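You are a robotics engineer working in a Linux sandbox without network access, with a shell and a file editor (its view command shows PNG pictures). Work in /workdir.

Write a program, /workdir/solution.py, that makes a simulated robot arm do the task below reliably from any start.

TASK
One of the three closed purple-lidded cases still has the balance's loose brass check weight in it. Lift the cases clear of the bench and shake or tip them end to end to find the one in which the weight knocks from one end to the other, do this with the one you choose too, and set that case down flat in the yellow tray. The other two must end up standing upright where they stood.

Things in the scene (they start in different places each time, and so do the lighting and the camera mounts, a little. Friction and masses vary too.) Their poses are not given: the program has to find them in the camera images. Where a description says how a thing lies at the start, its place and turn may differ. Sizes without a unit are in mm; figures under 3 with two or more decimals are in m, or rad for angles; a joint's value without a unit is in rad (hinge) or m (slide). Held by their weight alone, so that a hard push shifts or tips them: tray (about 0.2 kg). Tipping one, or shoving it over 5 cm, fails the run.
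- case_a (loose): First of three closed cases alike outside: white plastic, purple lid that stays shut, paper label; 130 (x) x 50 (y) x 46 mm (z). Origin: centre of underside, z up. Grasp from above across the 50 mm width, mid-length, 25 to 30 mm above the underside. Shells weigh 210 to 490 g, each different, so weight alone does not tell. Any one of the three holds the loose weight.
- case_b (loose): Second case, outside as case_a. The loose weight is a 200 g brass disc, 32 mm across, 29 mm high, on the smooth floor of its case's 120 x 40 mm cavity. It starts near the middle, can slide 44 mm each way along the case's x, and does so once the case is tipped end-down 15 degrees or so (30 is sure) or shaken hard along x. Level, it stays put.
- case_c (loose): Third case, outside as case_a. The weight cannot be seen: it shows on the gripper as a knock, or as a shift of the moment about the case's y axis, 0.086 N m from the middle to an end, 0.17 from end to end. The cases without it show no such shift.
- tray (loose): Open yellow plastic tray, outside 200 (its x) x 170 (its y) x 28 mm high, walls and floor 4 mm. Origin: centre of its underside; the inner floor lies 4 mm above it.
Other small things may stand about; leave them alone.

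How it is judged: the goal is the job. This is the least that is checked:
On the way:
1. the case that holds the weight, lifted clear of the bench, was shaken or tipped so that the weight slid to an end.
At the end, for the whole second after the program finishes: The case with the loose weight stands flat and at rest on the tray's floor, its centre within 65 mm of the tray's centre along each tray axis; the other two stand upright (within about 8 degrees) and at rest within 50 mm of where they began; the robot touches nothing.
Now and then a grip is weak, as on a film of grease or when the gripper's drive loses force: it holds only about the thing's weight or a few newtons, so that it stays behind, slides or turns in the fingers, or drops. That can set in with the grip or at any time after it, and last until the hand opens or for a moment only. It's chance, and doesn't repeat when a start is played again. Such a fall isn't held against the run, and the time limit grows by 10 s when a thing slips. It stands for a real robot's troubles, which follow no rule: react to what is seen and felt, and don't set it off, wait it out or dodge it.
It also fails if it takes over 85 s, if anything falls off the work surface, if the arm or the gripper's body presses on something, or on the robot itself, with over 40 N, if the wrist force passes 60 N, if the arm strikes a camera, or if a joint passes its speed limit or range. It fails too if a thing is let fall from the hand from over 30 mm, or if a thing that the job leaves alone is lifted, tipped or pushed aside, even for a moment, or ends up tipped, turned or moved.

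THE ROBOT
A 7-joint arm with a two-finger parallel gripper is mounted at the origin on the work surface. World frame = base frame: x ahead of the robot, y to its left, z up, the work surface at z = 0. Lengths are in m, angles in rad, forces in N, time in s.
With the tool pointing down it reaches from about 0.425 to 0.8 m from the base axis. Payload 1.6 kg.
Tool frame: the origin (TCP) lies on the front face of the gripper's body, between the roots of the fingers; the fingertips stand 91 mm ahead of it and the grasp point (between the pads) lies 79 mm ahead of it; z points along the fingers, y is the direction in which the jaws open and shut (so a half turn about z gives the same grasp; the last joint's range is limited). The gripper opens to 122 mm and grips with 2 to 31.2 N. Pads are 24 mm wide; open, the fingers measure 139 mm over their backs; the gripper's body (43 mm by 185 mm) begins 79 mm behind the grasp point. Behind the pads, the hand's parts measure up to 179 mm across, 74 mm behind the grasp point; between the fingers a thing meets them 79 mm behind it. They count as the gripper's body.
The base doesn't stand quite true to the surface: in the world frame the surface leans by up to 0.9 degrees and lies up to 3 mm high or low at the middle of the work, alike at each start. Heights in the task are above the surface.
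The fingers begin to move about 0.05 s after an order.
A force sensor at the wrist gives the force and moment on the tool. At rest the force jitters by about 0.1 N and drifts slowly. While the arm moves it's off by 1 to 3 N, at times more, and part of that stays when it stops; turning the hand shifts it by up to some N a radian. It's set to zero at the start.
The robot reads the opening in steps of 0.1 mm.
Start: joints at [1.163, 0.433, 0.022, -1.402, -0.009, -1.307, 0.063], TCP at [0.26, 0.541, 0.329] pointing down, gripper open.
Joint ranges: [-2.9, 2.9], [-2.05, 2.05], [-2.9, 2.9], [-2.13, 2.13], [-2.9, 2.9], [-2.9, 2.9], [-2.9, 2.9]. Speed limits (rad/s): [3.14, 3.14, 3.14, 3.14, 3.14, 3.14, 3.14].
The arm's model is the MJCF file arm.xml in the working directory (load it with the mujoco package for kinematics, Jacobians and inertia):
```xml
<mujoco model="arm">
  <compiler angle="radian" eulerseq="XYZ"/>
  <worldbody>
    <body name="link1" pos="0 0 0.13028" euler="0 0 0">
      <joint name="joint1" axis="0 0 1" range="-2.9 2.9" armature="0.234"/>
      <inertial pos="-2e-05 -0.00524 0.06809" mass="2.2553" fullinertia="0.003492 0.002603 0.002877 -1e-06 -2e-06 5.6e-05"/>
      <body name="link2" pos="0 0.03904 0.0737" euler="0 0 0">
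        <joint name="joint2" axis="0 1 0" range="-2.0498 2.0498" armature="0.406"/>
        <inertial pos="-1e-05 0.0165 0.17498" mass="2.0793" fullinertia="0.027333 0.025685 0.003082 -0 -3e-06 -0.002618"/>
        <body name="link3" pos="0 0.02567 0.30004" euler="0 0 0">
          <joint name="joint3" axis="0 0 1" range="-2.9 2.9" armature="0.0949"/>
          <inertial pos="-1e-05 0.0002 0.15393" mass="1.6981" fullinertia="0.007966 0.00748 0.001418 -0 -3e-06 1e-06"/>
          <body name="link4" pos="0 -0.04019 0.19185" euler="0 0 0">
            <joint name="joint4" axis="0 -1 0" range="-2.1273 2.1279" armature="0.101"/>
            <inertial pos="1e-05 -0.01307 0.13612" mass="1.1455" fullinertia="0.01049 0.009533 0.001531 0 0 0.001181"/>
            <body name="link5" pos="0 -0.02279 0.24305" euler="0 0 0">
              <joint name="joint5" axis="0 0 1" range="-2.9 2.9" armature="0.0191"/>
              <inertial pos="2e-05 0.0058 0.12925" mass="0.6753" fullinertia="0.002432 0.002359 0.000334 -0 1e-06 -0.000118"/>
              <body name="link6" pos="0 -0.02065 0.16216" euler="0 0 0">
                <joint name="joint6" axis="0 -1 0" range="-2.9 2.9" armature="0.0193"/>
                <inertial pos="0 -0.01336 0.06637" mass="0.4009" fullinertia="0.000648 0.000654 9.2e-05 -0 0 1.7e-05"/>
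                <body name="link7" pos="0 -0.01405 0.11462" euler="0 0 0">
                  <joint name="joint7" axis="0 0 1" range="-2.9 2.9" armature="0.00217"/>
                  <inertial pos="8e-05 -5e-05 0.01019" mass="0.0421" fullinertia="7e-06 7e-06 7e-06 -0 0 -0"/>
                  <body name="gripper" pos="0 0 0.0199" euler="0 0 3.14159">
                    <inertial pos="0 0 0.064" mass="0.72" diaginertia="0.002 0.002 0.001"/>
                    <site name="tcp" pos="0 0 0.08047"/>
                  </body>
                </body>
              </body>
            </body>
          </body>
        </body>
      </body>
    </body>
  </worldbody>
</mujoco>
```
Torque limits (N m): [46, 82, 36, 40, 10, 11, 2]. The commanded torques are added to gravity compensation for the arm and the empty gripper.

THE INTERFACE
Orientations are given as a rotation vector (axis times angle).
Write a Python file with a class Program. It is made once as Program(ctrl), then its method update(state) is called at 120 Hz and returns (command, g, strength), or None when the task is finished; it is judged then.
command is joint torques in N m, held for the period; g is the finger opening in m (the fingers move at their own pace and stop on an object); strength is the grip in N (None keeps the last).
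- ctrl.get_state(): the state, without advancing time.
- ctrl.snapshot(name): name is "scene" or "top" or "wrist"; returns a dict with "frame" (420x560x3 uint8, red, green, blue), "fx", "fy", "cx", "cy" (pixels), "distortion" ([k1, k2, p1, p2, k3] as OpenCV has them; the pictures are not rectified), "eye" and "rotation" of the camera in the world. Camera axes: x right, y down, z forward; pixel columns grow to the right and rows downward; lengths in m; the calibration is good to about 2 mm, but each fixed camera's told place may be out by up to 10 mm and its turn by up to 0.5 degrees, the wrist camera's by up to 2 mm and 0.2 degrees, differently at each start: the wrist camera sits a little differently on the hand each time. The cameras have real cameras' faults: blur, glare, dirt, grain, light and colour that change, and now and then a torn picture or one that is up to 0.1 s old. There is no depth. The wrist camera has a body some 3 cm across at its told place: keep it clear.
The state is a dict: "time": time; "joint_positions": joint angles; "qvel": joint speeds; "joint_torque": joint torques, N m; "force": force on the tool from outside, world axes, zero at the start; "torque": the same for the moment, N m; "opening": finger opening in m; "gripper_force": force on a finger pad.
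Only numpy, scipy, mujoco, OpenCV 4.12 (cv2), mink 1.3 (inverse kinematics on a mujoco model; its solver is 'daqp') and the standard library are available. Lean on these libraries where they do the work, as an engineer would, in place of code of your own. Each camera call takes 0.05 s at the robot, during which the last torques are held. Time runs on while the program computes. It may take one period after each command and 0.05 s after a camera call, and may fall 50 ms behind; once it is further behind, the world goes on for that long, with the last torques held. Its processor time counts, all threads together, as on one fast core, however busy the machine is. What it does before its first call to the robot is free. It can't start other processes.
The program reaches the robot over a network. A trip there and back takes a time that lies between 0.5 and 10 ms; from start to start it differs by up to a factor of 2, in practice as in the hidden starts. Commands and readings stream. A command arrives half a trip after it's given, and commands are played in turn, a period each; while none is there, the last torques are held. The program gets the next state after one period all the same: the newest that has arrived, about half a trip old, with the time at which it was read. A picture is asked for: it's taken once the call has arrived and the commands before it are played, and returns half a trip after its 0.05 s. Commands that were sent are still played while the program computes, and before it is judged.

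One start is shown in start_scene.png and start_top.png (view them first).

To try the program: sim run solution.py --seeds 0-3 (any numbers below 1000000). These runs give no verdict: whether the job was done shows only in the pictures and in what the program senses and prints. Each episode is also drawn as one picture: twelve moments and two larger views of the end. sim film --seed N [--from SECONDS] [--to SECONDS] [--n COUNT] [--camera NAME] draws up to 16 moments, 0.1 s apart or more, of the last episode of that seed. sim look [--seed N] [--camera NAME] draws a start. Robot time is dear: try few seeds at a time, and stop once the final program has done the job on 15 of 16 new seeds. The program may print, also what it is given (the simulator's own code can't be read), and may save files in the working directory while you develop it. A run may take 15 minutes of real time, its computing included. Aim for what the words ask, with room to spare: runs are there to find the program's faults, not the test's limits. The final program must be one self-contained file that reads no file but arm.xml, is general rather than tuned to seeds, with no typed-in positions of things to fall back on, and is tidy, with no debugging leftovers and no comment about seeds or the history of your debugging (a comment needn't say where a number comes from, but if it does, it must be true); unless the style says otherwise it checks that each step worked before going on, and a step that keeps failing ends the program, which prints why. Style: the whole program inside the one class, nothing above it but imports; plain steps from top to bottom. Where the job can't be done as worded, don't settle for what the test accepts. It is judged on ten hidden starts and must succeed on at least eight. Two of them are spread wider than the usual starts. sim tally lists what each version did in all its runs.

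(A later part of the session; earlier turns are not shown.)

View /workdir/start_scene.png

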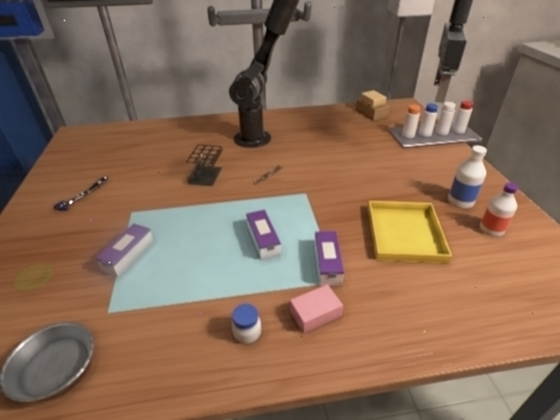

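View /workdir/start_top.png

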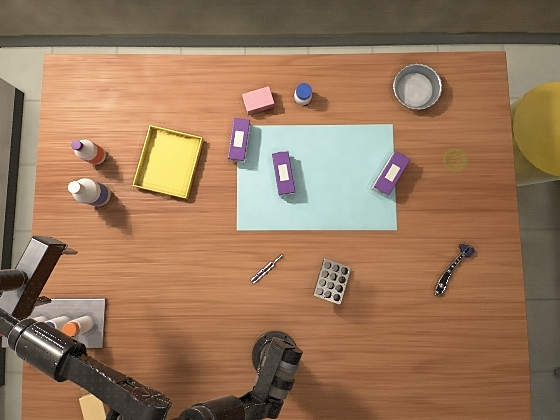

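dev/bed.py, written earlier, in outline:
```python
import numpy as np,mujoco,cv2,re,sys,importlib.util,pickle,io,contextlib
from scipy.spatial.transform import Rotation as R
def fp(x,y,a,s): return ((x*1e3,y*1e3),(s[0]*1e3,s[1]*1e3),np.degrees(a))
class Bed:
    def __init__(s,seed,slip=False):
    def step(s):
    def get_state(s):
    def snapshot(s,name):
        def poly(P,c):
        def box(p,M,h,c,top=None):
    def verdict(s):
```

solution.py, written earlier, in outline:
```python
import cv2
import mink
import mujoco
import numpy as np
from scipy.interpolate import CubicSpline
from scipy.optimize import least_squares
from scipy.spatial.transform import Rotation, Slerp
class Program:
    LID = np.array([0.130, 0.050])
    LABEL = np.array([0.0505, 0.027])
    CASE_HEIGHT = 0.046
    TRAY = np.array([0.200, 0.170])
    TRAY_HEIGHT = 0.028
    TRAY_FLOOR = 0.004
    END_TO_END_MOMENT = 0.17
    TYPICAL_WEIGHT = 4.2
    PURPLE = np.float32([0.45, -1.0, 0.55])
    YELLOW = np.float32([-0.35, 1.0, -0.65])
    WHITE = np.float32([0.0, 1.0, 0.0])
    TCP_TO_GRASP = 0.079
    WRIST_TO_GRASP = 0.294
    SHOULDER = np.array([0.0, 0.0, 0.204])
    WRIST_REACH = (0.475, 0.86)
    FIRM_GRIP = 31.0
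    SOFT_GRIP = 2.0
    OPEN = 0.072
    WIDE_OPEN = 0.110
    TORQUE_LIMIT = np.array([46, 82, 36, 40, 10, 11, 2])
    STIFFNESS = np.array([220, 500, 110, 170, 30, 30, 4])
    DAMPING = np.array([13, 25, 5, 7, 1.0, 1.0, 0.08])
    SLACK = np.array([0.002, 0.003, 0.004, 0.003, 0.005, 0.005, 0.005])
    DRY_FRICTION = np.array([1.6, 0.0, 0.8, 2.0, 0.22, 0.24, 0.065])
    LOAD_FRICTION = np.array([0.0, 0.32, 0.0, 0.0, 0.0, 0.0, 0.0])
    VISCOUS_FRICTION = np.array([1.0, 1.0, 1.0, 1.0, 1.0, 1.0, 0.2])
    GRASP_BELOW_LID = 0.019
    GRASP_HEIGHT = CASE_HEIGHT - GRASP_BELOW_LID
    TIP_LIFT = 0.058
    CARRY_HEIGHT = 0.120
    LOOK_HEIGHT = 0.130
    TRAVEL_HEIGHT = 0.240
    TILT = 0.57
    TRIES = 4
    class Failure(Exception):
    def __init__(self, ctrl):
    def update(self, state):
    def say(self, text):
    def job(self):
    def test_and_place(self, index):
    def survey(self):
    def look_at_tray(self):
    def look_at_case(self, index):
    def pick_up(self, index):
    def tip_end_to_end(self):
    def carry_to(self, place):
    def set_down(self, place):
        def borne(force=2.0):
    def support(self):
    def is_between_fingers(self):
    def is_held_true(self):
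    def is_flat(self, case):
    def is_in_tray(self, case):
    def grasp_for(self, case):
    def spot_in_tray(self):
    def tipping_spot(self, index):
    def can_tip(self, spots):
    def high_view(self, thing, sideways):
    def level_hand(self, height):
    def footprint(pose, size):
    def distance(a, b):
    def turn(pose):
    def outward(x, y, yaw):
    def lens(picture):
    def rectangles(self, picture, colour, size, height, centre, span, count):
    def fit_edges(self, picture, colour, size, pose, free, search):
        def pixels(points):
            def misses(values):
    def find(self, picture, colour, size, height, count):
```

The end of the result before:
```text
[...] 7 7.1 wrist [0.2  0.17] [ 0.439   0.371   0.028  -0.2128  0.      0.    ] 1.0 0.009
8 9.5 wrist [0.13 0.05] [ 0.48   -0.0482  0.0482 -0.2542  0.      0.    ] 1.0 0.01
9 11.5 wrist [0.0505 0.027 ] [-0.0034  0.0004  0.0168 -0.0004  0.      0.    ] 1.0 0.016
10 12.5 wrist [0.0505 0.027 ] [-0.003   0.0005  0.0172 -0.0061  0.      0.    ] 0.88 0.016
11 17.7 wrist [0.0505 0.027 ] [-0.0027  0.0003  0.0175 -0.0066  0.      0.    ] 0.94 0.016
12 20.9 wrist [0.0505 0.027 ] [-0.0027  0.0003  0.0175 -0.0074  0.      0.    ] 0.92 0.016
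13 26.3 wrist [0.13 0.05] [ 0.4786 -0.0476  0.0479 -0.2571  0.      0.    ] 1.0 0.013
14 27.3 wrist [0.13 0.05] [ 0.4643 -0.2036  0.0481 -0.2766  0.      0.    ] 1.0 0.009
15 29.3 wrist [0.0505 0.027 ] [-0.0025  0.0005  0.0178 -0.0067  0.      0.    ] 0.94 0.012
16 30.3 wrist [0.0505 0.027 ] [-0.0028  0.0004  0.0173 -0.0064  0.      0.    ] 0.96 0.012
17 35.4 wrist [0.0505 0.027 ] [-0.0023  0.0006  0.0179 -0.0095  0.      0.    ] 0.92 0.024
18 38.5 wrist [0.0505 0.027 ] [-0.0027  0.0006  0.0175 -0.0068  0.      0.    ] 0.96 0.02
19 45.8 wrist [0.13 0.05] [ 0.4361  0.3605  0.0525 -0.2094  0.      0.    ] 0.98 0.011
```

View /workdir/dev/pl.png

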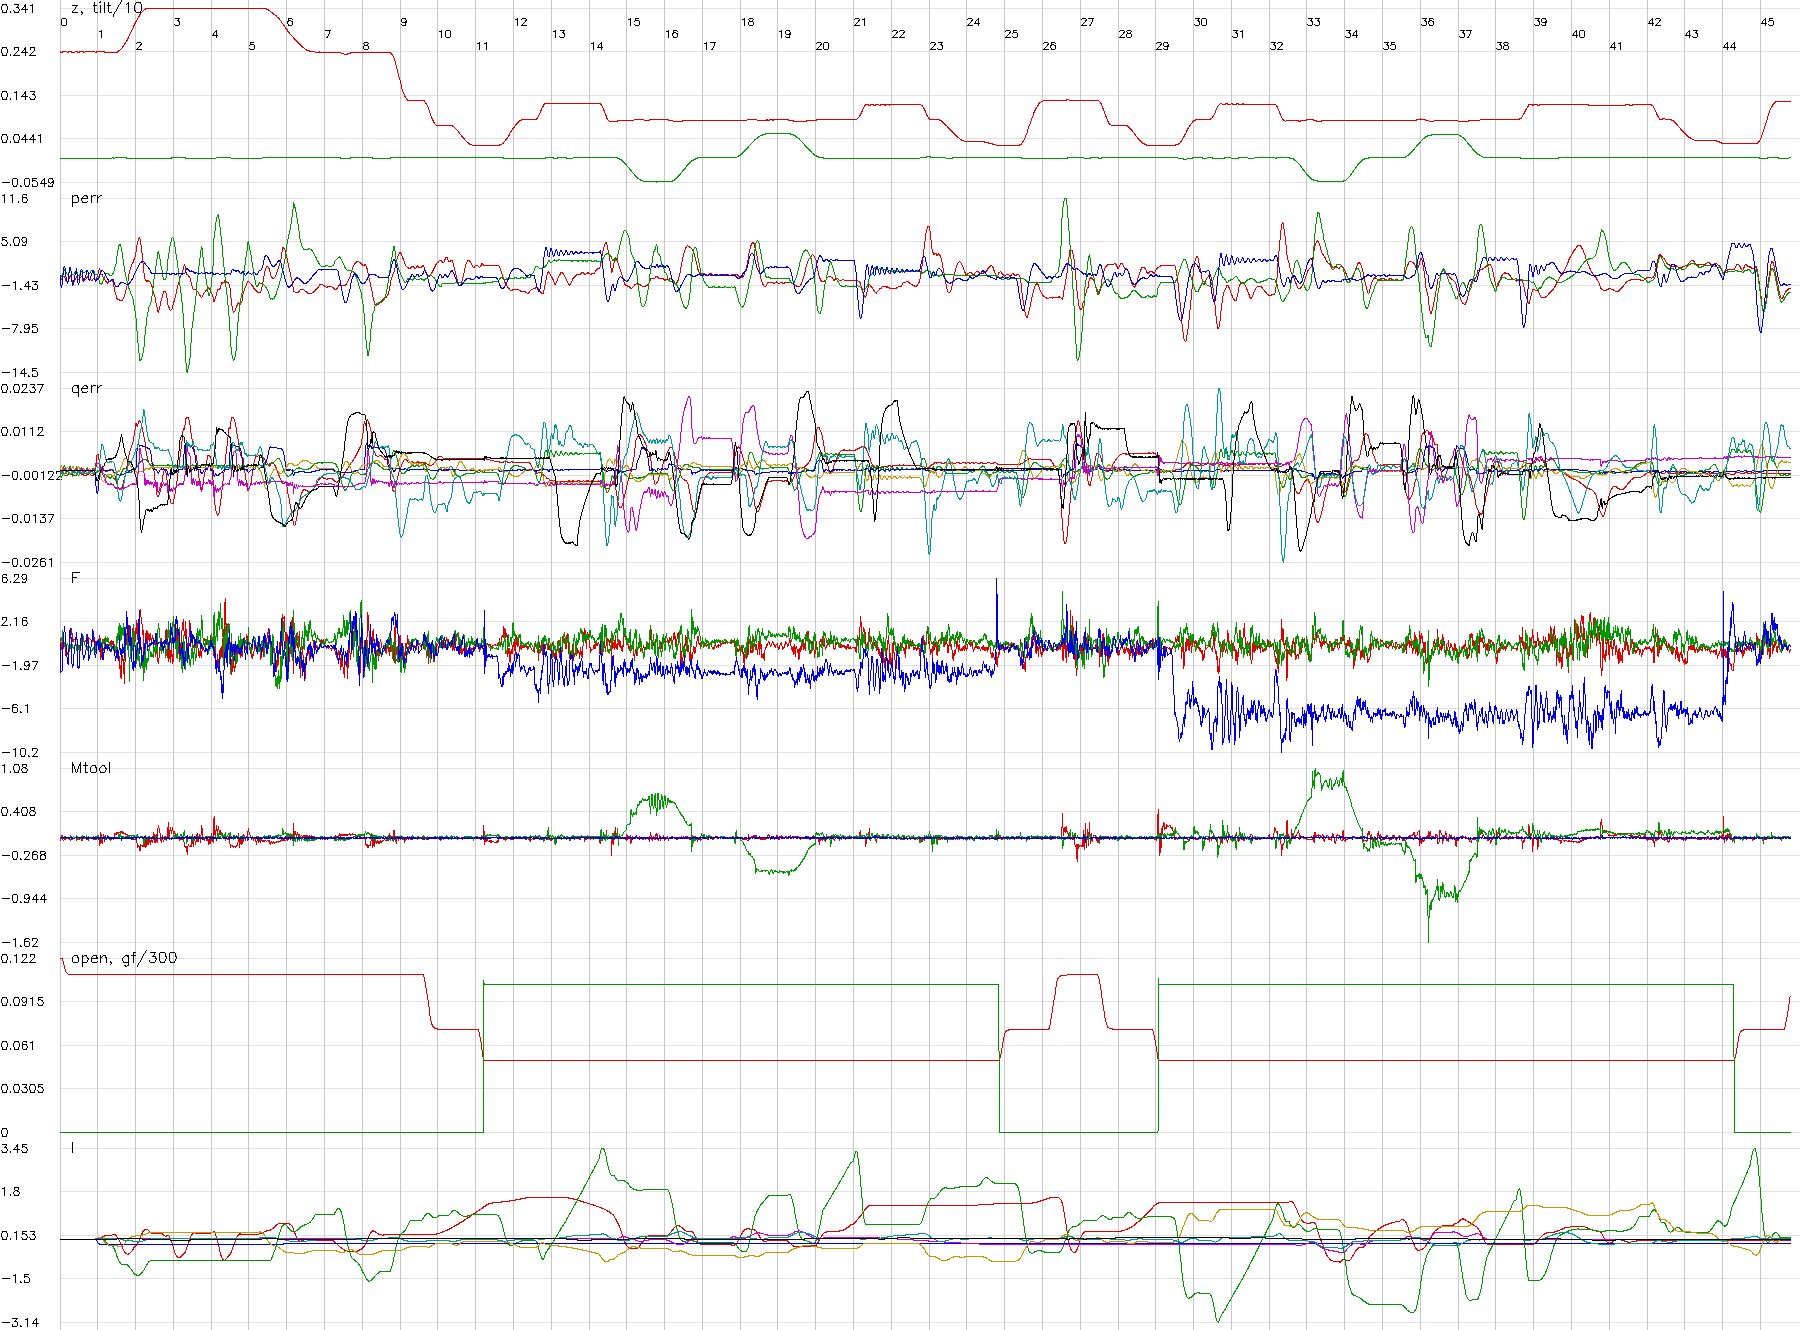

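```bash
cd /workdir; cat > dev/pics.py <<'E'
import pickle,sys,numpy as np,cv2
L,P=pickle.load(open(f'dev/r{sys.argv[1]}.pkl','rb'))
ims=[P[int(k)]['frame'][...,::-1] for k in sys.argv[2:]]
while len(ims)%3: ims.append(0*ims[0])
cv2.imwrite('dev/m.png',np.vstack([np.hstack(ims[i:i+3]) for i in range(0,len(ims),3)]))
E
python dev/pics.py 1 0 1 6 7 8 10 11 17 19; export OMP_NUM_THREADS=1 OPENBLAS_NUM_THREADS=1; python dev/bed.py 100-179 slip
```

View /workdir/dev/m.png

View /workdir/pics/film_5_11.png

```text
100 ok t=70 F=9 v=1.7 lag2 {'grip': 2.0, 't': 4.29, 'dur': 1000.0, 'k': 1.19, 'hit': 1.0}
101 ok t=46 F=8 v=1.8 lag3 {'grip': 2.0, 't': 0.0, 'dur': 1000.0, 'k': 1.35, 'hit': 1.0}
102 ok t=66 F=8 v=1.7 lag1 {'grip': 2.0, 't': 8.57, 'dur': 1000.0, 'k': 0.72, 'hit': 1.0}
103 ok t=24 F=7 v=1.7 lag2 {'grip': 2.0, 't': 2.82, 'dur': 1000.0, 'k': 1.19}
104 ok t=21 F=10 v=1.8 lag3 {'grip': 2.0, 't': 2.77, 'dur': 1000.0, 'k': 0.83}
105 ok t=69 F=8 v=1.7 lag1 {'grip': 1.0, 't': 9.09, 'dur': 1000.0, 'k': 0.66, 'hit': 1.0}
106 ok t=62 F=7 v=1.8 lag2 {'grip': 2.0, 't': 0.0, 'dur': 1000.0, 'k': 0.86, 'hit': 1.0}
107 ok t=21 F=8 v=1.7 lag3 {'grip': 2.0, 't': 3.21, 'dur': 0.15, 'k': 1.0}
108 ok t=37 F=7 v=1.7 lag1 {'grip': 1.0, 't': 10.27, 'dur': 0.24, 'k': 0.62, 'hit': 1.0}
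109 ok t=59 F=14 v=1.7 lag2 {'grip': 2.0, 't': 3.9, 'dur': 1000.0, 'k': 1.45, 'hit': 1.0}
110 ok t=22 F=9 v=1.8 lag3 {'grip': 2.0, 't': 5.58, 'dur': 0.38, 'k': 1.4}
111 ok t=49 F=8 v=1.7 lag1 {'grip': 1.0, 't': 2.45, 'dur': 1000.0, 'k': 1.47, 'hit': 1.0}
112 ok t=22 F=10 v=1.7 lag2 {'grip': 2.0, 't': 5.22, 'dur': 0.37, 'k': 1.12}
113 ok t=59 F=8 v=2.0 lag3 {'grip': 1.0, 't': 8.92, 'dur': 0.25, 'k': 1.6, 'hit': 1.0}
114 ok t=21 F=9 v=1.7 lag1 {'grip': 1.0, 't': 0.04, 'dur': 0.11, 'k': 1.21, 'hit': 1.0}
115 ok t=23 F=10 v=1.7 lag2 {'grip': 2.0, 't': 0.3, 'dur': 0.2, 'k': 1.07}
116 ok t=74 F=9 v=1.9 lag3 {'grip': 2.0, 't': 0.0, 'dur': 1000.0, 'k': 0.85, 'hit': 1.0}
117 ok t=22 F=6 v=1.7 lag1 {'grip': 2.0, 't': 0.0, 'dur': 0.48, 'k': 0.82}
118 ok t=55 F=8 v=1.7 lag2 {'grip': 1.0, 't': 10.26, 'dur': 1000.0, 'k': 1.34, 'hit': 1.0}
119 ok t=23 F=11 v=1.7 lag3 {'grip': 1.0, 't': 0.0, 'dur': 0.31, 'k': 1.17, 'hit': 1.0}
120 ok t=69 F=7 v=1.7 lag1 {'grip': 1.0, 't': 8.52, 'dur': 1000.0, 'k': 0.63, 'hit': 1.0}
121 ok t=65 F=7 v=1.7 lag2 {'grip': 2.0, 't': 0.81, 'dur': 1000.0, 'k': 1.19, 'hit': 1.0}
122 ok t=31 F=9 v=1.7 lag3 {'grip': 1.0, 't': 3.91, 'dur': 1000.0, 'k': 0.93, 'hit': 1.0}
123 ok t=29 F=9 v=1.7 lag1 {'grip': 1.0, 't': 5.46, 'dur': 1000.0, 'k': 0.64, 'hit': 1.0}
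124 ok t=36 F=10 v=1.7 lag2 {'grip': 1.0, 't': 7.03, 'dur': 0.41, 'k': 0.7, 'hit': 1.0}
125 ok t=54 F=7 v=1.8 lag3 {'grip': 1.0, 't': 7.73, 'dur': 0.42, 'k': 1.04, 'hit': 1.0}
126 ok t=74 F=7 v=1.7 lag1 {'grip': 2.0, 't': 8.72, 'dur': 1000.0, 'k': 0.69, 'hit': 1.0}
127 ok t=22 F=9 v=1.7 lag2 {'grip': 1.0, 't': 7.62, 'dur': 1000.0, 'k': 1.57, 'hit': 1.0}
128 ok t=21 F=8 v=1.8 lag3 {'grip': 2.0, 't': 4.14, 'dur': 1000.0, 'k': 1.52}
129 ok t=21 F=9 v=1.7 lag1 {'grip': 1.0, 't': 0.0, 'dur': 0.49, 'k': 1.57, 'hit': 1.0}
130 ok t=36 F=7 v=1.8 lag2 {'grip': 1.0, 't': 9.35, 'dur': 0.29, 'k': 0.64, 'hit': 1.0}
131 ok t=21 F=9 v=1.7 lag3 {'grip': 2.0, 't': 7.18, 'dur': 0.11, 'k': 1.47}
132 ok t=22 F=7 v=1.7 lag1 {'grip': 2.0, 't': 4.84, 'dur': 1000.0, 'k': 1.02}
133 ok t=49 F=8 v=1.9 lag2 {'grip': 2.0, 't': 3.03, 'dur': 0.22, 'k': 0.92, 'hit': 1.0}
134 ok t=31 F=7 v=1.7 lag3 {'grip': 1.0, 't': 0.96, 'dur': 1000.0, 'k': 1.37, 'hit': 1.0}
135 ok t=71 F=7 v=1.7 lag1 {'grip': 2.0, 't': 3.42, 'dur': 1000.0, 'k': 1.41, 'hit': 1.0}
136 ok t=50 F=8 v=1.8 lag2 {'grip': 1.0, 't': 8.73, 'dur': 1000.0, 'k': 0.79, 'hit': 1.0}
137 ok t=72 F=8 v=1.7 lag3 {'grip': 2.0, 't': 10.76, 'dur': 1000.0, 'k': 0.66, 'hit': 1.0}
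138 ok t=20 F=6 v=1.7 lag1 {'grip': 2.0, 't': 4.2, 'dur': 0.42, 'k': 0.96}
139 ok t=23 F=6 v=1.7 lag2 {'grip': 2.0, 't': 7.39, 'dur': 1000.0, 'k': 1.49}
140 ok t=53 F=8 v=1.9 lag3 {'grip': 2.0, 't': 8.16, 'dur': 1000.0, 'k': 0.79, 'hit': 1.0}
141 ok t=58 F=9 v=1.7 lag1 {'grip': 1.0, 't': 10.25, 'dur': 0.42, 'k': 0.67, 'hit': 1.0}
142 ok t=36 F=7 v=1.7 lag2 {'grip': 1.0, 't': 0.0, 'dur': 0.31, 'k': 1.32, 'hit': 1.0}
143 ok t=24 F=9 v=1.7 lag3 {'grip': 2.0, 't': 5.9, 'dur': 0.22, 'k': 1.25}
144 ok t=78 F=8 v=1.7 lag1 {'grip': 1.0, 't': 9.1, 'dur': 1000.0, 'k': 0.74, 'hit': 1.0}
145 ok t=21 F=9 v=1.7 lag2 {'grip': 1.0, 't': 5.29, 'dur': 0.44, 'k': 1.56, 'hit': 1.0}
146 FAIL ['E[0.534 0.105 0.025] up[-0. -1.  0.]', 'W[-0.08  -0.357 -0.   ] up[0. 0. 1.]'] t=28 F=9 v=1.8 lag3 {'grip': 1.0, 't': 8.53, 'dur': 1000.0, 'k': 1.0, 'hit': 1.0}
 14.7 s  The case has slipped in the fingers.
 18.9 s  Case 1 is not where it should be; surveying again.
 27.5 s  Stopped: the cameras show 2 of 3 lids and 1 of 1 tray

147 ok t=52 F=9 v=1.7 lag1 {'grip': 1.0, 't': 8.69, 'dur': 1000.0, 'k': 0.81, 'hit': 1.0}
148 ok t=34 F=9 v=1.6 lag2 {'grip': 1.0, 't': 3.2, 'dur': 1000.0, 'k': 0.99, 'hit': 1.0}
149 ok t=72 F=9 v=1.8 lag3 {'grip': 1.0, 't': 7.05, 'dur': 0.13, 'k': 0.66, 'hit': 1.0}
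150 ok t=47 F=8 v=1.7 lag1 {'grip': 2.0, 't': 1.68, 'dur': 1000.0, 'k': 1.12, 'hit': 1.0}
151 ok t=19 F=9 v=1.6 lag2 {'grip': 2.0, 't': 0.0, 'dur': 0.4, 'k': 1.08}
152 ok t=21 F=8 v=1.7 lag3 {'grip': 1.0, 't': 7.75, 'dur': 0.25, 'k': 0.97, 'hit': 1.0}
153 ok t=44 F=7 v=1.7 lag1 {'grip': 2.0, 't': 7.21, 'dur': 0.14, 'k': 1.42, 'hit': 1.0}
154 ok t=26 F=8 v=1.6 lag2 {'grip': 2.0, 't': 5.55, 'dur': 0.2, 'k': 1.42}
155 ok t=19 F=9 v=1.7 lag3 {'grip': 2.0, 't': 0.17, 'dur': 0.31, 'k': 1.58}
156 ok t=44 F=9 v=1.7 lag1 {'grip': 1.0, 't': 0.65, 'dur': 0.18, 'k': 0.65, 'hit': 1.0}
157 ok t=38 F=7 v=1.7 lag2 {'grip': 1.0, 't': 7.59, 'dur': 0.11, 'k': 0.84, 'hit': 1.0}
158 ok t=22 F=7 v=1.7 lag3 {'grip': 1.0, 't': 10.95, 'dur': 0.36, 'k': 1.27, 'hit': 1.0}
159 ok t=27 F=23 v=1.7 lag1 {'grip': 1.0, 't': 0.0, 'dur': 1000.0, 'k': 1.02, 'hit': 1.0}
160 ok t=73 F=8 v=1.8 lag2 {'grip': 2.0, 't': 5.19, 'dur': 1000.0, 'k': 0.91, 'hit': 1.0}
161 ok t=23 F=9 v=1.7 lag3 {'grip': 1.0, 't': 8.0, 'dur': 0.35, 'k': 1.56, 'hit': 1.0}
162 ok t=72 F=9 v=1.7 lag1 {'grip': 1.0, 't': 5.86, 'dur': 1000.0, 'k': 0.55, 'hit': 1.0}
163 ok t=56 F=9 v=1.7 lag2 {'grip': 2.0, 't': 6.51, 'dur': 1000.0, 'k': 1.04, 'hit': 1.0}
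164 ok t=71 F=10 v=2.0 lag3 {'grip': 2.0, 't': 7.55, 'dur': 1000.0, 'k': 0.77, 'hit': 1.0}
165 ok t=22 F=7 v=1.6 lag1 {'grip': 2.0, 't': 1.8, 'dur': 1000.0, 'k': 0.84}
166 ok t=21 F=7 v=1.7 lag2 {'grip': 2.0, 't': 4.31, 'dur': 1000.0, 'k': 1.42}
167 ok t=37 F=7 v=1.8 lag3 {'grip': 2.0, 't': 8.43, 'dur': 1000.0, 'k': 1.37, 'hit': 1.0}
168 ok t=24 F=6 v=1.7 lag1 {'grip': 2.0, 't': 4.79, 'dur': 0.5, 'k': 1.14}
169 ok t=21 F=9 v=1.8 lag2 {'grip': 2.0, 't': 2.91, 'dur': 1000.0, 'k': 1.4}
170 ok t=47 F=10 v=1.7 lag3 {'grip': 1.0, 't': 3.93, 'dur': 0.41, 'k': 0.98, 'hit': 1.0}
171 ok t=50 F=7 v=1.7 lag1 {'grip': 1.0, 't': 7.25, 'dur': 0.2, 'k': 0.51, 'hit': 1.0}
172 ok t=47 F=9 v=1.7 lag2 {'grip': 1.0, 't': 5.48, 'dur': 1000.0, 'k': 0.97, 'hit': 1.0}
173 ok t=58 F=9 v=1.8 lag3 {'grip': 1.0, 't': 7.63, 'dur': 0.47, 'k': 1.28, 'hit': 1.0}
174 ok t=63 F=7 v=1.7 lag1 {'grip': 2.0, 't': 3.75, 'dur': 0.28, 'k': 1.0, 'hit': 1.0}
175 ok t=64 F=8 v=1.8 lag2 {'grip': 1.0, 't': 4.73, 'dur': 1000.0, 'k': 0.94, 'hit': 1.0}
176 ok t=49 F=10 v=1.7 lag3 {'grip': 1.0, 't': 0.38, 'dur': 1000.0, 'k': 1.21, 'hit': 1.0}
177 ok t=58 F=7 v=1.7 lag1 {'grip': 2.0, 't': 4.46, 'dur': 1000.0, 'k': 1.23, 'hit': 1.0}
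178 ok t=29 F=41 v=2.1 lag2 {'grip': 1.0, 't': 4.51, 'dur': 1000.0, 'k': 0.63, 'hit': 1.0}
179 ok t=32 F=9 v=1.7 lag3 {'grip': 1.0, 't': 2.42, 'dur': 1000.0, 'k': 1.5, 'hit': 1.0}
```

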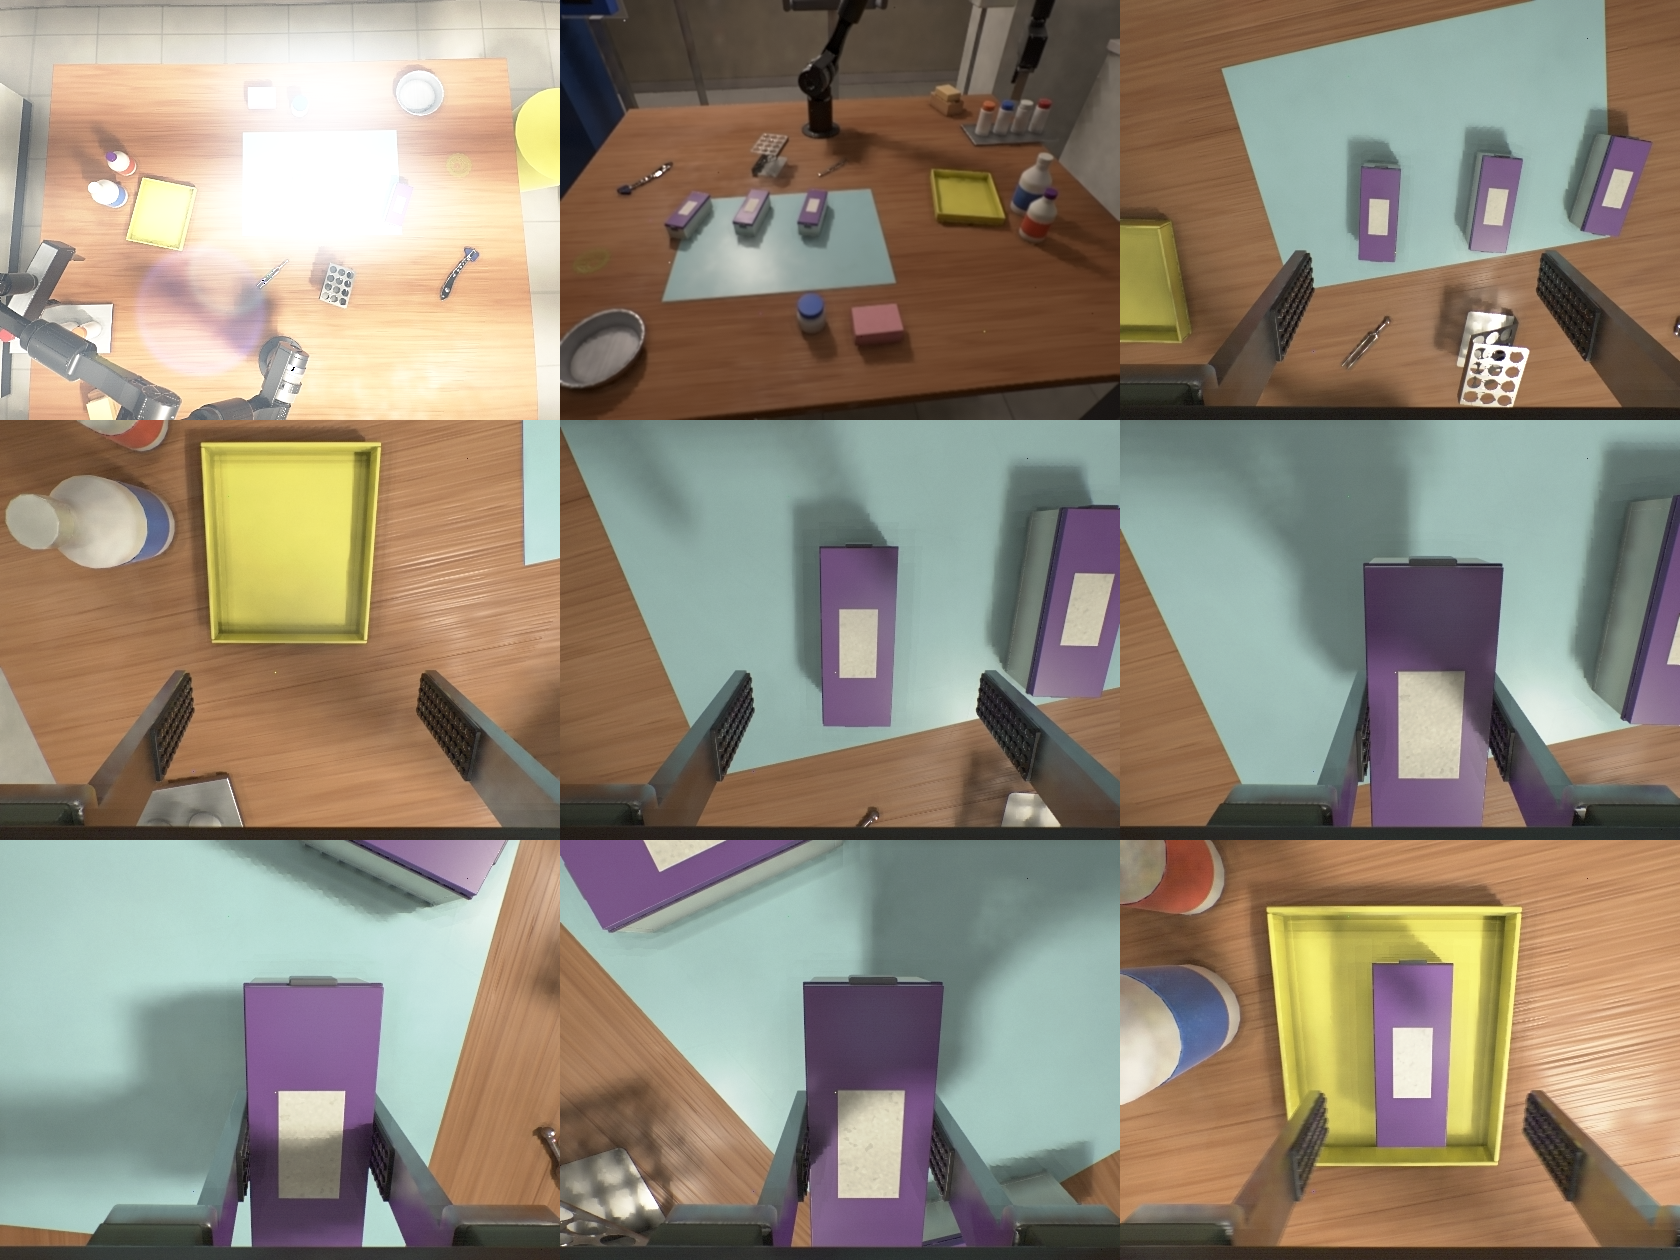

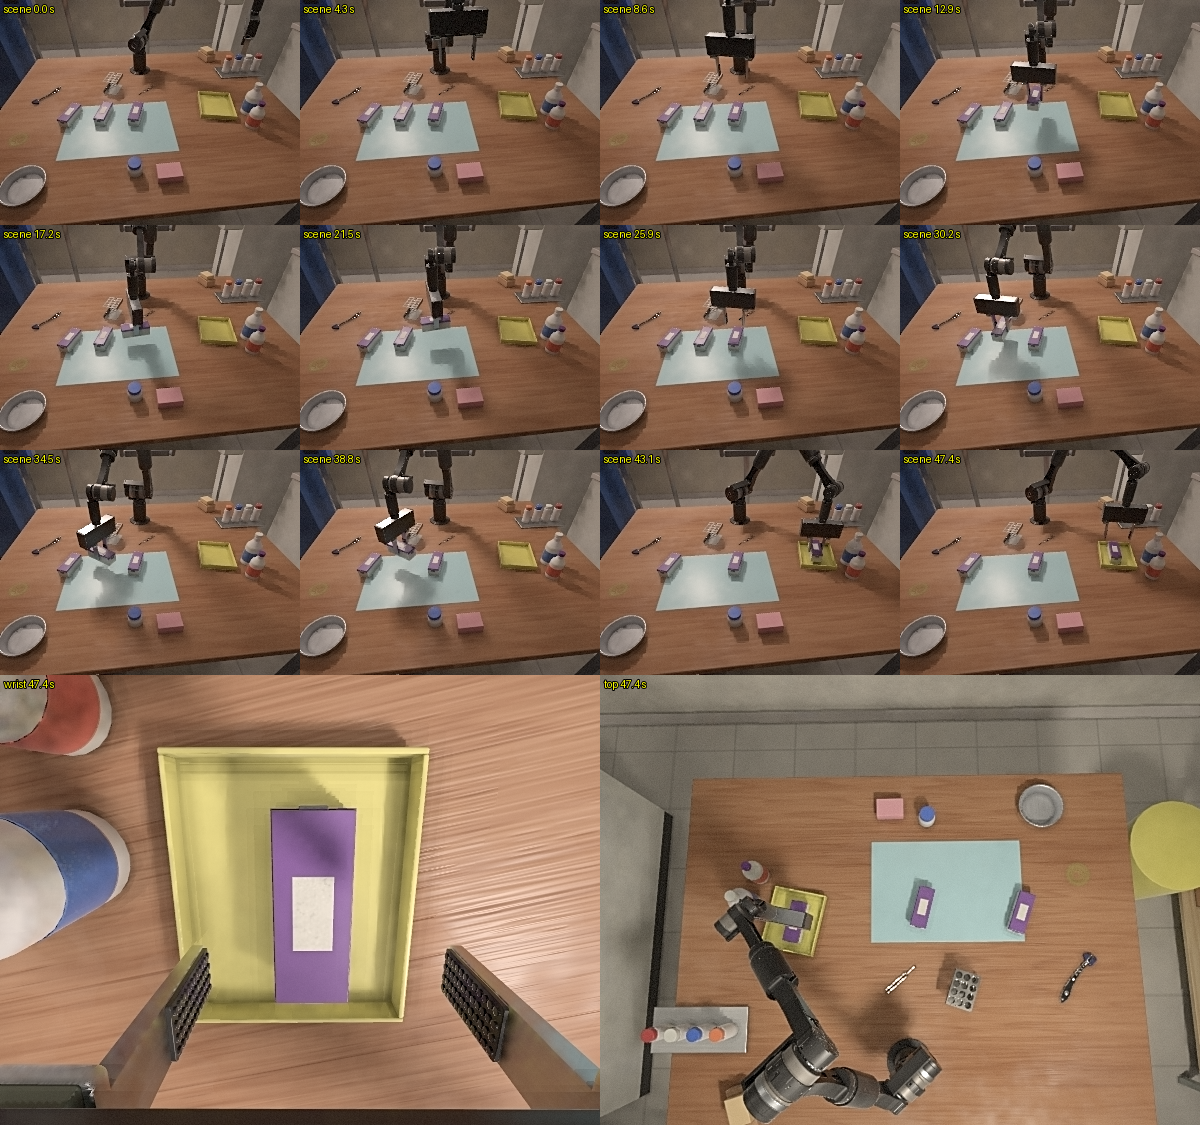

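```bash
cd /workdir; export OMP_NUM_THREADS=1 OPENBLAS_NUM_THREADS=1
cat > dev/trace.py <<'E'
import sys;sys.path.insert(0,'dev');import bed,numpy as np
from scipy.spatial.transform import Rotation as R
np.set_printoptions(precision=3,suppress=True,linewidth=170)
old=bed.Bed.step;T=[];a,b=map(float,sys.argv[2:4])
def step(s):
    old(s);d=s.d
    if a<d.time<b and len(s.log)%12==0:
        g=d.site('tcp').xpos+.079*d.site('tcp').xmat[2::3];i=np.argmin([np.linalg.norm(d.body(f'c{i}').xpos-g) for i in range(3)]);c=d.body(f'c{i}')
        T.append(f"{d.time:.1f} hand{g} {d.site('tcp').xmat[6]:.2f} case{c.xpos} {R.from_matrix(c.xmat.reshape(3,3)).as_euler('ZYX')} op{d.qpos[14:16].sum():.3f} F{s.f}")
bed.Bed.step=step;h,o,v=bed.run((int(sys.argv[1]),True,'solution.py'));print(h,o,*T,sep='\n')
E
python dev/trace.py 146 14 16.5; python dev/trace.py 178 10.5 13
for s in $(seq 30 59); do sim look --seed $s --camera top >/dev/null; done
cat > dev/gap.py <<'E'
import pickle,numpy as np,cv2,sys,glob
sys.path.insert(0,'.');from solution import Program as P
s=P.__new__(P);base=pickle.load(open('dev/probe.pkl','rb'))['top']
for k in range(3,54):
    p=dict(base,frame=cv2.imread(f'pics/look_{k}.png')[...,::-1].copy());th=[];sh=[]
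    for col,z,h,n in((P.PURPLE,P.LID,.046,3),(P.YELLOW,P.TRAY,.028,1)):
        for r in s.rectangles(p,col,z,h,(.58,0),(.7,1.3),n):
            q,e=s.fit_edges(p,col,z,r,[0,1,3],.014);th.append((q,z));sh.append(round(float(e),2))
    g=[]
    for q,z in th[:-1]:
        for w in np.arange(0,.06,.002):
            if any(cv2.rotatedRectangleIntersection(s.footprint(q,np.array([.03,.05+2*w])),s.footprint(*o))[0] for o in th if o[0] is not q):break
        g.append(round(w*1000))
    print(k,sh,g,[round(float(np.hypot(*q[:2])),2) for q,z in th],[round(float(q[3]),1) for q,z in th])
E
python dev/gap.py
```

```text
146 FAIL ['E[0.534 0.105 0.025] up[-0. -1.  0.]', 'W[-0.08  -0.357 -0.   ] up[0. 0. 1.]'] t=28 F=9 v=1.8 lag3 {'grip': 1.0, 't': 8.53, 'dur': 1000.0, 'k': 1.0, 'hit': 1.0}
 14.7 s  The case has slipped in the fingers.
 18.9 s  Case 1 is not where it should be; surveying again.
 27.5 s  Stopped: the cameras show 2 of 3 lids and 1 of 1 tray

14.1 hand[0.518 0.093 0.085] -0.00 case[0.517 0.095 0.056] [-1.067  0.002 -0.   ] op0.050 F[-0.012  0.128 -3.292]
14.2 hand[0.52  0.094 0.085] -0.00 case[0.518 0.096 0.054] [-1.066  0.004  0.003] op0.050 F[ 0.107 -0.005 -3.31 ]
14.3 hand[0.52  0.094 0.085] -0.00 case[0.519 0.096 0.051] [-1.065  0.008  0.005] op0.050 F[ 0.169  0.032 -3.286]
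14.4 hand[0.519 0.094 0.085] -0.00 case[0.518 0.096 0.047] [-1.065  0.015  0.002] op0.050 F[ 0.118 -0.018 -3.282]
14.5 hand[0.518 0.094 0.085] -0.00 case[0.517 0.096 0.044] [-1.065  0.022 -0.   ] op0.050 F[ 0.104  0.014 -3.305]
14.6 hand[0.518 0.093 0.085] -0.00 case[0.516 0.096 0.039] [-1.065  0.029 -0.002] op0.050 F[ 0.113  0.024 -3.321]
14.7 hand[0.518 0.094 0.085] -0.00 case[0.516 0.096 0.035] [-1.064  0.031 -0.003] op0.050 F[ 0.132  0.041 -3.332]
14.8 hand[0.518 0.094 0.085] -0.00 case[0.516 0.096 0.03 ] [-1.064  0.027 -0.002] op0.050 F[ 0.093  0.048 -3.314]
14.9 hand[0.515 0.092 0.085] -0.00 case[0.515 0.095 0.021] [-1.069  0.019 -0.469] op0.001 F[-7.872 -3.717 31.504]
15.0 hand[0.517 0.092 0.085] -0.00 case[0.523 0.099 0.022] [-1.063 -0.002 -1.118] op0.013 F[-0.024  0.134  0.418]
15.1 hand[0.518 0.092 0.085] -0.00 case[0.534 0.105 0.025] [-1.062 -0.001 -1.593] op0.034 F[-0.084  0.197  0.101]
15.2 hand[0.517 0.093 0.085] -0.00 case[0.534 0.105 0.025] [-1.061  0.    -1.57 ] op0.054 F[-0.038 -0.051  0.015]
15.3 hand[0.517 0.094 0.085] -0.00 case[0.534 0.105 0.025] [-1.061  0.    -1.571] op0.073 F[-0.033 -0.009  0.012]
15.4 hand[0.518 0.095 0.085] -0.00 case[0.534 0.105 0.025] [-1.061  0.    -1.571] op0.072 F[ 0.096 -0.044 -0.439]
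15.5 hand[0.518 0.096 0.094] -0.00 case[0.534 0.105 0.025] [-1.061  0.    -1.571] op0.072 F[-0.08   0.163 -1.465]
15.6 hand[0.52  0.095 0.118] 0.00 case[0.534 0.105 0.025] [-1.061  0.    -1.571] op0.072 F[ 0.032 -0.117  0.737]
15.7 hand[0.522 0.095 0.133] 0.00 case[0.534 0.105 0.025] [-1.061  0.    -1.571] op0.072 F[ 0.107 -0.112  1.866]
15.8 hand[0.522 0.096 0.132] 0.00 case[0.534 0.105 0.025] [-1.061  0.    -1.571] op0.072 F[ 0.143 -0.296  0.878]
15.9 hand[0.521 0.097 0.132] 0.00 case[0.534 0.105 0.025] [-1.061  0.    -1.571] op0.089 F[ 0.066 -0.104  0.525]
16.0 hand[0.52  0.097 0.132] 0.00 case[0.534 0.105 0.025] [-1.061  0.    -1.571] op0.109 F[-0.195 -0.097  0.158]
16.1 hand[0.521 0.096 0.132] 0.00 case[0.534 0.105 0.025] [-1.061  0.    -1.571] op0.110 F[0.043 0.024 0.147]
16.2 hand[0.521 0.096 0.132] 0.00 case[0.534 0.105 0.025] [-1.061  0.    -1.571] op0.110 F[ 0.048 -0.023  0.08 ]
16.3 hand[0.52  0.095 0.132] 0.00 case[0.534 0.105 0.025] [-1.061  0.    -1.571] op0.110 F[ 0.023 -0.016  0.034]
16.4 hand[0.521 0.095 0.132] 0.00 case[0.534 0.105 0.025] [-1.061  0.    -1.571] op0.110 F[ 0.101 -0.063 -0.515]
16.5 hand[0.518 0.093 0.141] -0.00 case[0.534 0.105 0.025] [-1.061  0.    -1.571] op0.110 F[-0.051 -0.007 -1.939]
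178 ok t=29 F=41 v=2.1 lag2 {'grip': 1.0, 't': 4.51, 'dur': 1000.0, 'k': 0.63, 'hit': 1.0}
 11.7 s  The case has slipped in the fingers.
 13.5 s  Case 1 is not dealt with yet; taking it again.
 22.7 s  The moment shifts by 0.169 N m from end to end.
 28.4 s  Done: the case with the weight stands in the tray.

10.6 hand[0.547 0.018 0.085] -0.07 case[0.544 0.023 0.029] [-1.08   0.46  -0.008] op0.050 F[-1.835  2.29  -0.905]
10.7 hand[0.549 0.014 0.087] -0.02 case[0.545 0.021 0.031] [-1.083  0.499 -0.005] op0.050 F[-2.122  2.123  0.759]
10.8 hand[0.551 0.01  0.089] -0.01 case[0.546 0.02  0.033] [-1.091  0.54  -0.003] op0.050 F[-1.129  0.864  1.31 ]
10.9 hand[0.551 0.01  0.088] -0.01 case[0.546 0.02  0.033] [-1.091  0.535 -0.004] op0.050 F[-1.396  1.065 -0.416]
11.0 hand[0.551 0.01  0.088] -0.01 case[0.546 0.02  0.033] [-1.091  0.536 -0.004] op0.050 F[-1.497  0.937 -0.161]
11.1 hand[0.551 0.01  0.088] -0.01 case[0.546 0.02  0.033] [-1.091  0.536 -0.004] op0.050 F[-1.644  0.948 -0.067]
11.2 hand[0.551 0.01  0.088] -0.01 case[0.546 0.02  0.033] [-1.091  0.536 -0.004] op0.050 F[-1.813  0.995  0.024]
11.3 hand[0.551 0.01  0.088] -0.01 case[0.546 0.02  0.033] [-1.092  0.536 -0.004] op0.050 F[-1.97   1.056  0.142]
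11.4 hand[0.551 0.01  0.088] -0.01 case[0.546 0.02  0.033] [-1.092  0.536 -0.004] op0.050 F[-2.151  1.133  0.34 ]
11.5 hand[0.552 0.01  0.088] -0.01 case[0.546 0.02  0.033] [-1.092  0.537 -0.004] op0.050 F[-2.275  1.165  0.516]
11.6 hand[0.552 0.01  0.088] -0.01 case[0.546 0.02  0.033] [-1.092  0.537 -0.004] op0.050 F[-2.372  1.22   0.674]
11.7 hand[0.552 0.01  0.088] -0.01 case[0.546 0.02  0.033] [-1.092  0.537 -0.004] op0.050 F[-2.446  1.234  0.789]
11.8 hand[0.552 0.01  0.088] -0.01 case[0.546 0.02  0.033] [-1.091  0.536 -0.004] op0.050 F[-2.665  1.245  0.943]
11.9 hand[0.553 0.009 0.087] -0.00 case[0.548 0.02  0.032] [-1.089  0.513 -0.   ] op0.050 F[-2.024  1.601  1.737]
12.0 hand[0.554 0.01  0.081] -0.00 case[0.548 0.021 0.027] [-1.087  0.437  0.002] op0.050 F[-1.958  2.084  1.17 ]
12.1 hand[0.555 0.01  0.073] -0.00 case[0.549 0.02  0.019] [-1.087  0.29  -0.   ] op0.050 F[-1.202  2.223 -1.123]
12.2 hand[0.557 0.009 0.063] 0.00 case[0.554 0.014 0.006] [-1.086  0.094  0.   ] op0.050 F[-0.526  1.372 -2.238]
12.3 hand[ 0.542 -0.007  0.06 ] 0.01 case[ 0.564  0.012 -0.   ] [-1.063  0.003  0.022] op0.003 F[-2.753 -0.761 -1.261]
12.4 hand[ 0.557 -0.013  0.06 ] 0.02 case[ 0.564  0.012 -0.   ] [-1.063  0.001  0.   ] op0.024 F[ 1.827 -1.17   0.442]
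12.5 hand[ 0.556 -0.008  0.059] 0.02 case[ 0.564  0.012 -0.   ] [-1.063  0.001  0.   ] op0.044 F[ 0.066  0.211 -0.181]
12.6 hand[ 0.555 -0.003  0.059] 0.01 case[ 0.564  0.012 -0.   ] [-1.063  0.001  0.   ] op0.065 F[0.064 0.385 0.082]
12.7 hand[ 0.555 -0.001  0.059] 0.01 case[ 0.564  0.012 -0.   ] [-1.063  0.001  0.   ] op0.072 F[0.075 0.159 0.05 ]
12.8 hand[ 0.552 -0.001  0.06 ] 0.01 case[ 0.564  0.012 -0.   ] [-1.063  0.001  0.   ] op0.072 F[-0.038  0.215 -1.096]
12.9 hand[ 0.55  -0.002  0.074] 0.00 case[ 0.564  0.012 -0.   ] [-1.063  0.001  0.   ] op0.072 F[-0.138  0.055 -1.017]
13.0 hand[ 0.552 -0.004  0.099] 0.00 case[ 0.564  0.012 -0.   ] [-1.063  0.001  0.   ] op0.072 F[-0.084 -0.059  0.277]
3 [1.0, 1.0, 1.0, 1.0] [58, 42, 58] [0.49, 0.56, 0.59, 0.55] [0.1, -0.6, -0.7, -0.2]
4 [0.6] [] [0.56] [-0.2]
5 [1.0, 1.0, 1.0, 1.0] [58, 58, 58] [0.5, 0.49, 0.55, 0.63] [-0.0, -0.3, -0.2, 0.3]
6 [1.0, 1.0, 1.0, 1.0] [58, 58, 58] [0.63, 0.5, 0.71, 0.61] [0.4, -0.2, -1.9, 0.4]
7 [1.0, 1.0, 1.0, 1.0] [58, 58, 58] [0.54, 0.57, 0.62, 0.71] [-0.5, 0.0, 0.6, -0.4]
8 [1.0, 1.0, 1.0, 1.0] [58, 58, 58] [0.57, 0.48, 0.6, 0.64] [-0.2, -0.3, 0.8, 0.2]
9 [1.0, 1.0, 1.0, 1.0] [44, 52, 56] [0.61, 0.52, 0.69, 0.59] [0.5, 0.5, 0.2, 0.2]
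10 [1.0, 1.0, 1.0, 1.0] [58, 58, 58] [0.51, 0.6, 0.69, 0.61] [-0.3, 0.2, 0.6, 0.2]
11 [1.0, 1.0, 1.0, 1.0] [58, 58, 58] [0.58, 0.53, 0.56, 0.62] [-0.0, 0.4, 0.3, -0.3]
12 [1.0, 1.0, 1.0, 1.0] [58, 58, 58] [0.58, 0.63, 0.54, 0.66] [-0.4, -0.0, 0.3, -0.0]
13 [1.0, 1.0, 1.0, 1.0] [58, 58, 56] [0.46, 0.6, 0.5, 0.51] [0.0, -1.3, -0.2, 0.1]
14 [1.0, 1.0, 1.0, 1.0] [58, 42, 46] [0.61, 0.6, 0.64, 0.51] [-0.6, -0.3, -0.2, -0.0]
15 [1.0, 1.0, 1.0, 1.0] [58, 58, 44] [0.47, 0.66, 0.53, 0.5] [0.0, -0.3, -0.2, -0.1]
16 [1.0, 1.0, 1.0, 1.0] [58, 58, 58] [0.6, 0.55, 0.58, 0.58] [-0.5, -0.3, -0.5, -0.4]
17 [1.0, 1.0, 1.0, 1.0] [58, 58, 58] [0.63, 0.55, 0.5, 0.69] [-0.5, -0.3, -0.2, 0.1]
18 [1.0, 1.0, 1.0, 1.0] [58, 58, 58] [0.48, 0.52, 0.53, 0.53] [-0.3, 0.5, -0.6, 0.1]
19 [1.0, 1.0, 1.0, 1.0] [58, 58, 58] [0.48, 0.65, 0.61, 0.7] [-0.1, -0.4, -1.5, -0.3]
20 [1.0, 1.0, 1.0, 1.0] [58, 58, 58] [0.5, 0.44, 0.68, 0.55] [-0.2, -0.3, 0.2, 0.1]
21 [1.0, 1.0, 1.0, 0.52] [58, 58, 58] [0.49, 0.63, 0.64, 0.54] [0.1, 0.5, -0.5, 0.2]
22 [1.0, 1.0, 1.0, 1.0] [48, 58, 58] [0.62, 0.51, 0.7, 0.64] [-0.4, 0.3, -0.7, 0.1]
23 [1.0, 1.0, 1.0, 1.0] [58, 58, 58] [0.6, 0.55, 0.58, 0.58] [-0.5, -0.3, -0.5, -0.4]
24 [1.0, 1.0, 1.0, 1.0] [58, 58, 58] [0.56, 0.63, 0.58, 0.57] [-0.1, 0.3, 0.9, -0.3]
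25 [1.0, 1.0, 1.0, 1.0] [58, 58, 44] [0.59, 0.58, 0.67, 0.58] [0.5, -0.4, 0.2, 0.4]
26 [1.0, 1.0, 1.0, 0.94] [58, 58, 40] [0.56, 0.58, 0.66, 0.6] [0.0, 0.3, -0.1, -0.2]
27 [1.0, 1.0, 1.0, 1.0] [58, 58, 58] [0.6, 0.6, 0.62, 0.71] [-0.2, -2.0, -0.1, -0.1]
28 [1.0, 1.0, 1.0, 1.0] [58, 58, 58] [0.5, 0.43, 0.51, 0.55] [0.0, 0.5, 0.2, 0.1]
29 [1.0, 1.0, 1.0, 1.0] [58, 58, 58] [0.6, 0.56, 0.61, 0.58] [-0.5, -0.2, -0.2, 0.4]
30 [1.0, 1.0, 1.0, 1.0] [58, 58, 58] [0.66, 0.44, 0.69, 0.63] [-0.2, -0.5, 0.2, -0.2]
31 [1.0, 1.0, 1.0, 1.0] [58, 58, 58] [0.49, 0.59, 0.59, 0.65] [-0.4, 0.4, -1.3, -0.1]
32 [1.0, 1.0, 1.0, 1.0] [58, 58, 58] [0.58, 0.64, 0.56, 0.62] [0.0, 0.0, -0.4, 0.0]
33 [1.0, 1.0, 1.0] [58, 58] [0.65, 0.54, 0.62] [-0.0, 0.2, 0.2]
34 [1.0, 1.0, 1.0, 1.0] [58, 58, 58] [0.56, 0.59, 0.49, 0.6] [-0.4, -0.7, -0.4, -0.1]
35 [0.96, 1.0, 0.65, 1.0] [58, 58, 58] [0.7, 0.62, 0.71, 0.59] [-1.6, 0.6, -0.1, 0.3]
36 [1.0, 1.0, 1.0, 0.96] [58, 58, 58] [0.5, 0.51, 0.66, 0.68] [0.6, 0.2, 0.8, -0.1]
37 [1.0, 1.0, 1.0, 1.0] [58, 58, 58] [0.56, 0.57, 0.53, 0.6] [-0.0, -0.1, -0.3, -0.4]
38 [1.0, 1.0, 1.0, 1.0] [58, 58, 54] [0.5, 0.45, 0.45, 0.55] [0.7, 0.3, 0.4, -0.1]
39 [1.0, 1.0, 1.0, 1.0] [58, 58, 58] [0.68, 0.68, 0.7, 0.51] [-0.2, 0.2, -0.2, -0.1]
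40 [1.0, 1.0, 1.0, 1.0] [58, 58, 58] [0.64, 0.47, 0.64, 0.45] [-0.1, 0.3, -0.2, -0.0]
41 [1.0, 1.0, 1.0, 0.44] [58, 58, 44] [0.65, 0.59, 0.6, 0.6] [0.1, 0.6, 0.3, 0.4]
42 [1.0, 1.0, 1.0, 1.0] [58, 58, 58] [0.48, 0.64, 0.61, 0.54] [-0.1, -0.5, -0.7, 0.1]
43 [1.0, 1.0, 1.0, 1.0] [58, 58, 58] [0.54, 0.62, 0.67, 0.53] [0.1, 0.7, 0.5, 0.1]
44 [1.0, 1.0, 1.0, 1.0] [58, 58, 58] [0.69, 0.52, 0.6, 0.6] [-0.0, -0.1, -0.2, -0.0]
45 [1.0, 1.0, 1.0, 1.0] [58, 58, 58] [0.47, 0.52, 0.58, 0.42] [0.1, -0.3, 0.2, -0.1]
46 [1.0, 1.0, 1.0, 1.0] [58, 58, 58] [0.56, 0.64, 0.47, 0.61] [0.1, -0.6, -0.5, -0.2]
47 [1.0, 1.0, 1.0, 1.0] [58, 58, 58] [0.66, 0.46, 0.68, 0.59] [-0.0, 0.2, 0.4, 0.3]
48 [1.0, 1.0, 1.0, 1.0] [58, 58, 42] [0.55, 0.45, 0.53, 0.62] [-0.1, -0.6, -0.2, 0.1]
49 [1.0, 1.0, 1.0, 1.0] [58, 58, 54] [0.6, 0.56, 0.49, 0.65] [-1.6, -0.3, 0.6, 0.0]
50 [1.0, 1.0, 1.0, 0.85] [58, 58, 58] [0.63, 0.59, 0.55, 0.54] [0.0, -0.4, -1.3, 0.2]
51 [1.0, 1.0, 1.0, 1.0] [58, 58, 58] [0.59, 0.43, 0.65, 0.69] [-0.0, -0.3, -0.3, -0.2]
52 [1.0, 1.0, 1.0, 1.0] [58, 58, 58] [0.58, 0.49, 0.68, 0.52] [0.2, -0.2, 0.1, 0.2]
53 [0.98, 1.0, 1.0, 0.5] [58, 58, 58] [0.47, 0.68, 0.49, 0.57] [0.0, -0.6, -0.0, -0.3]
```

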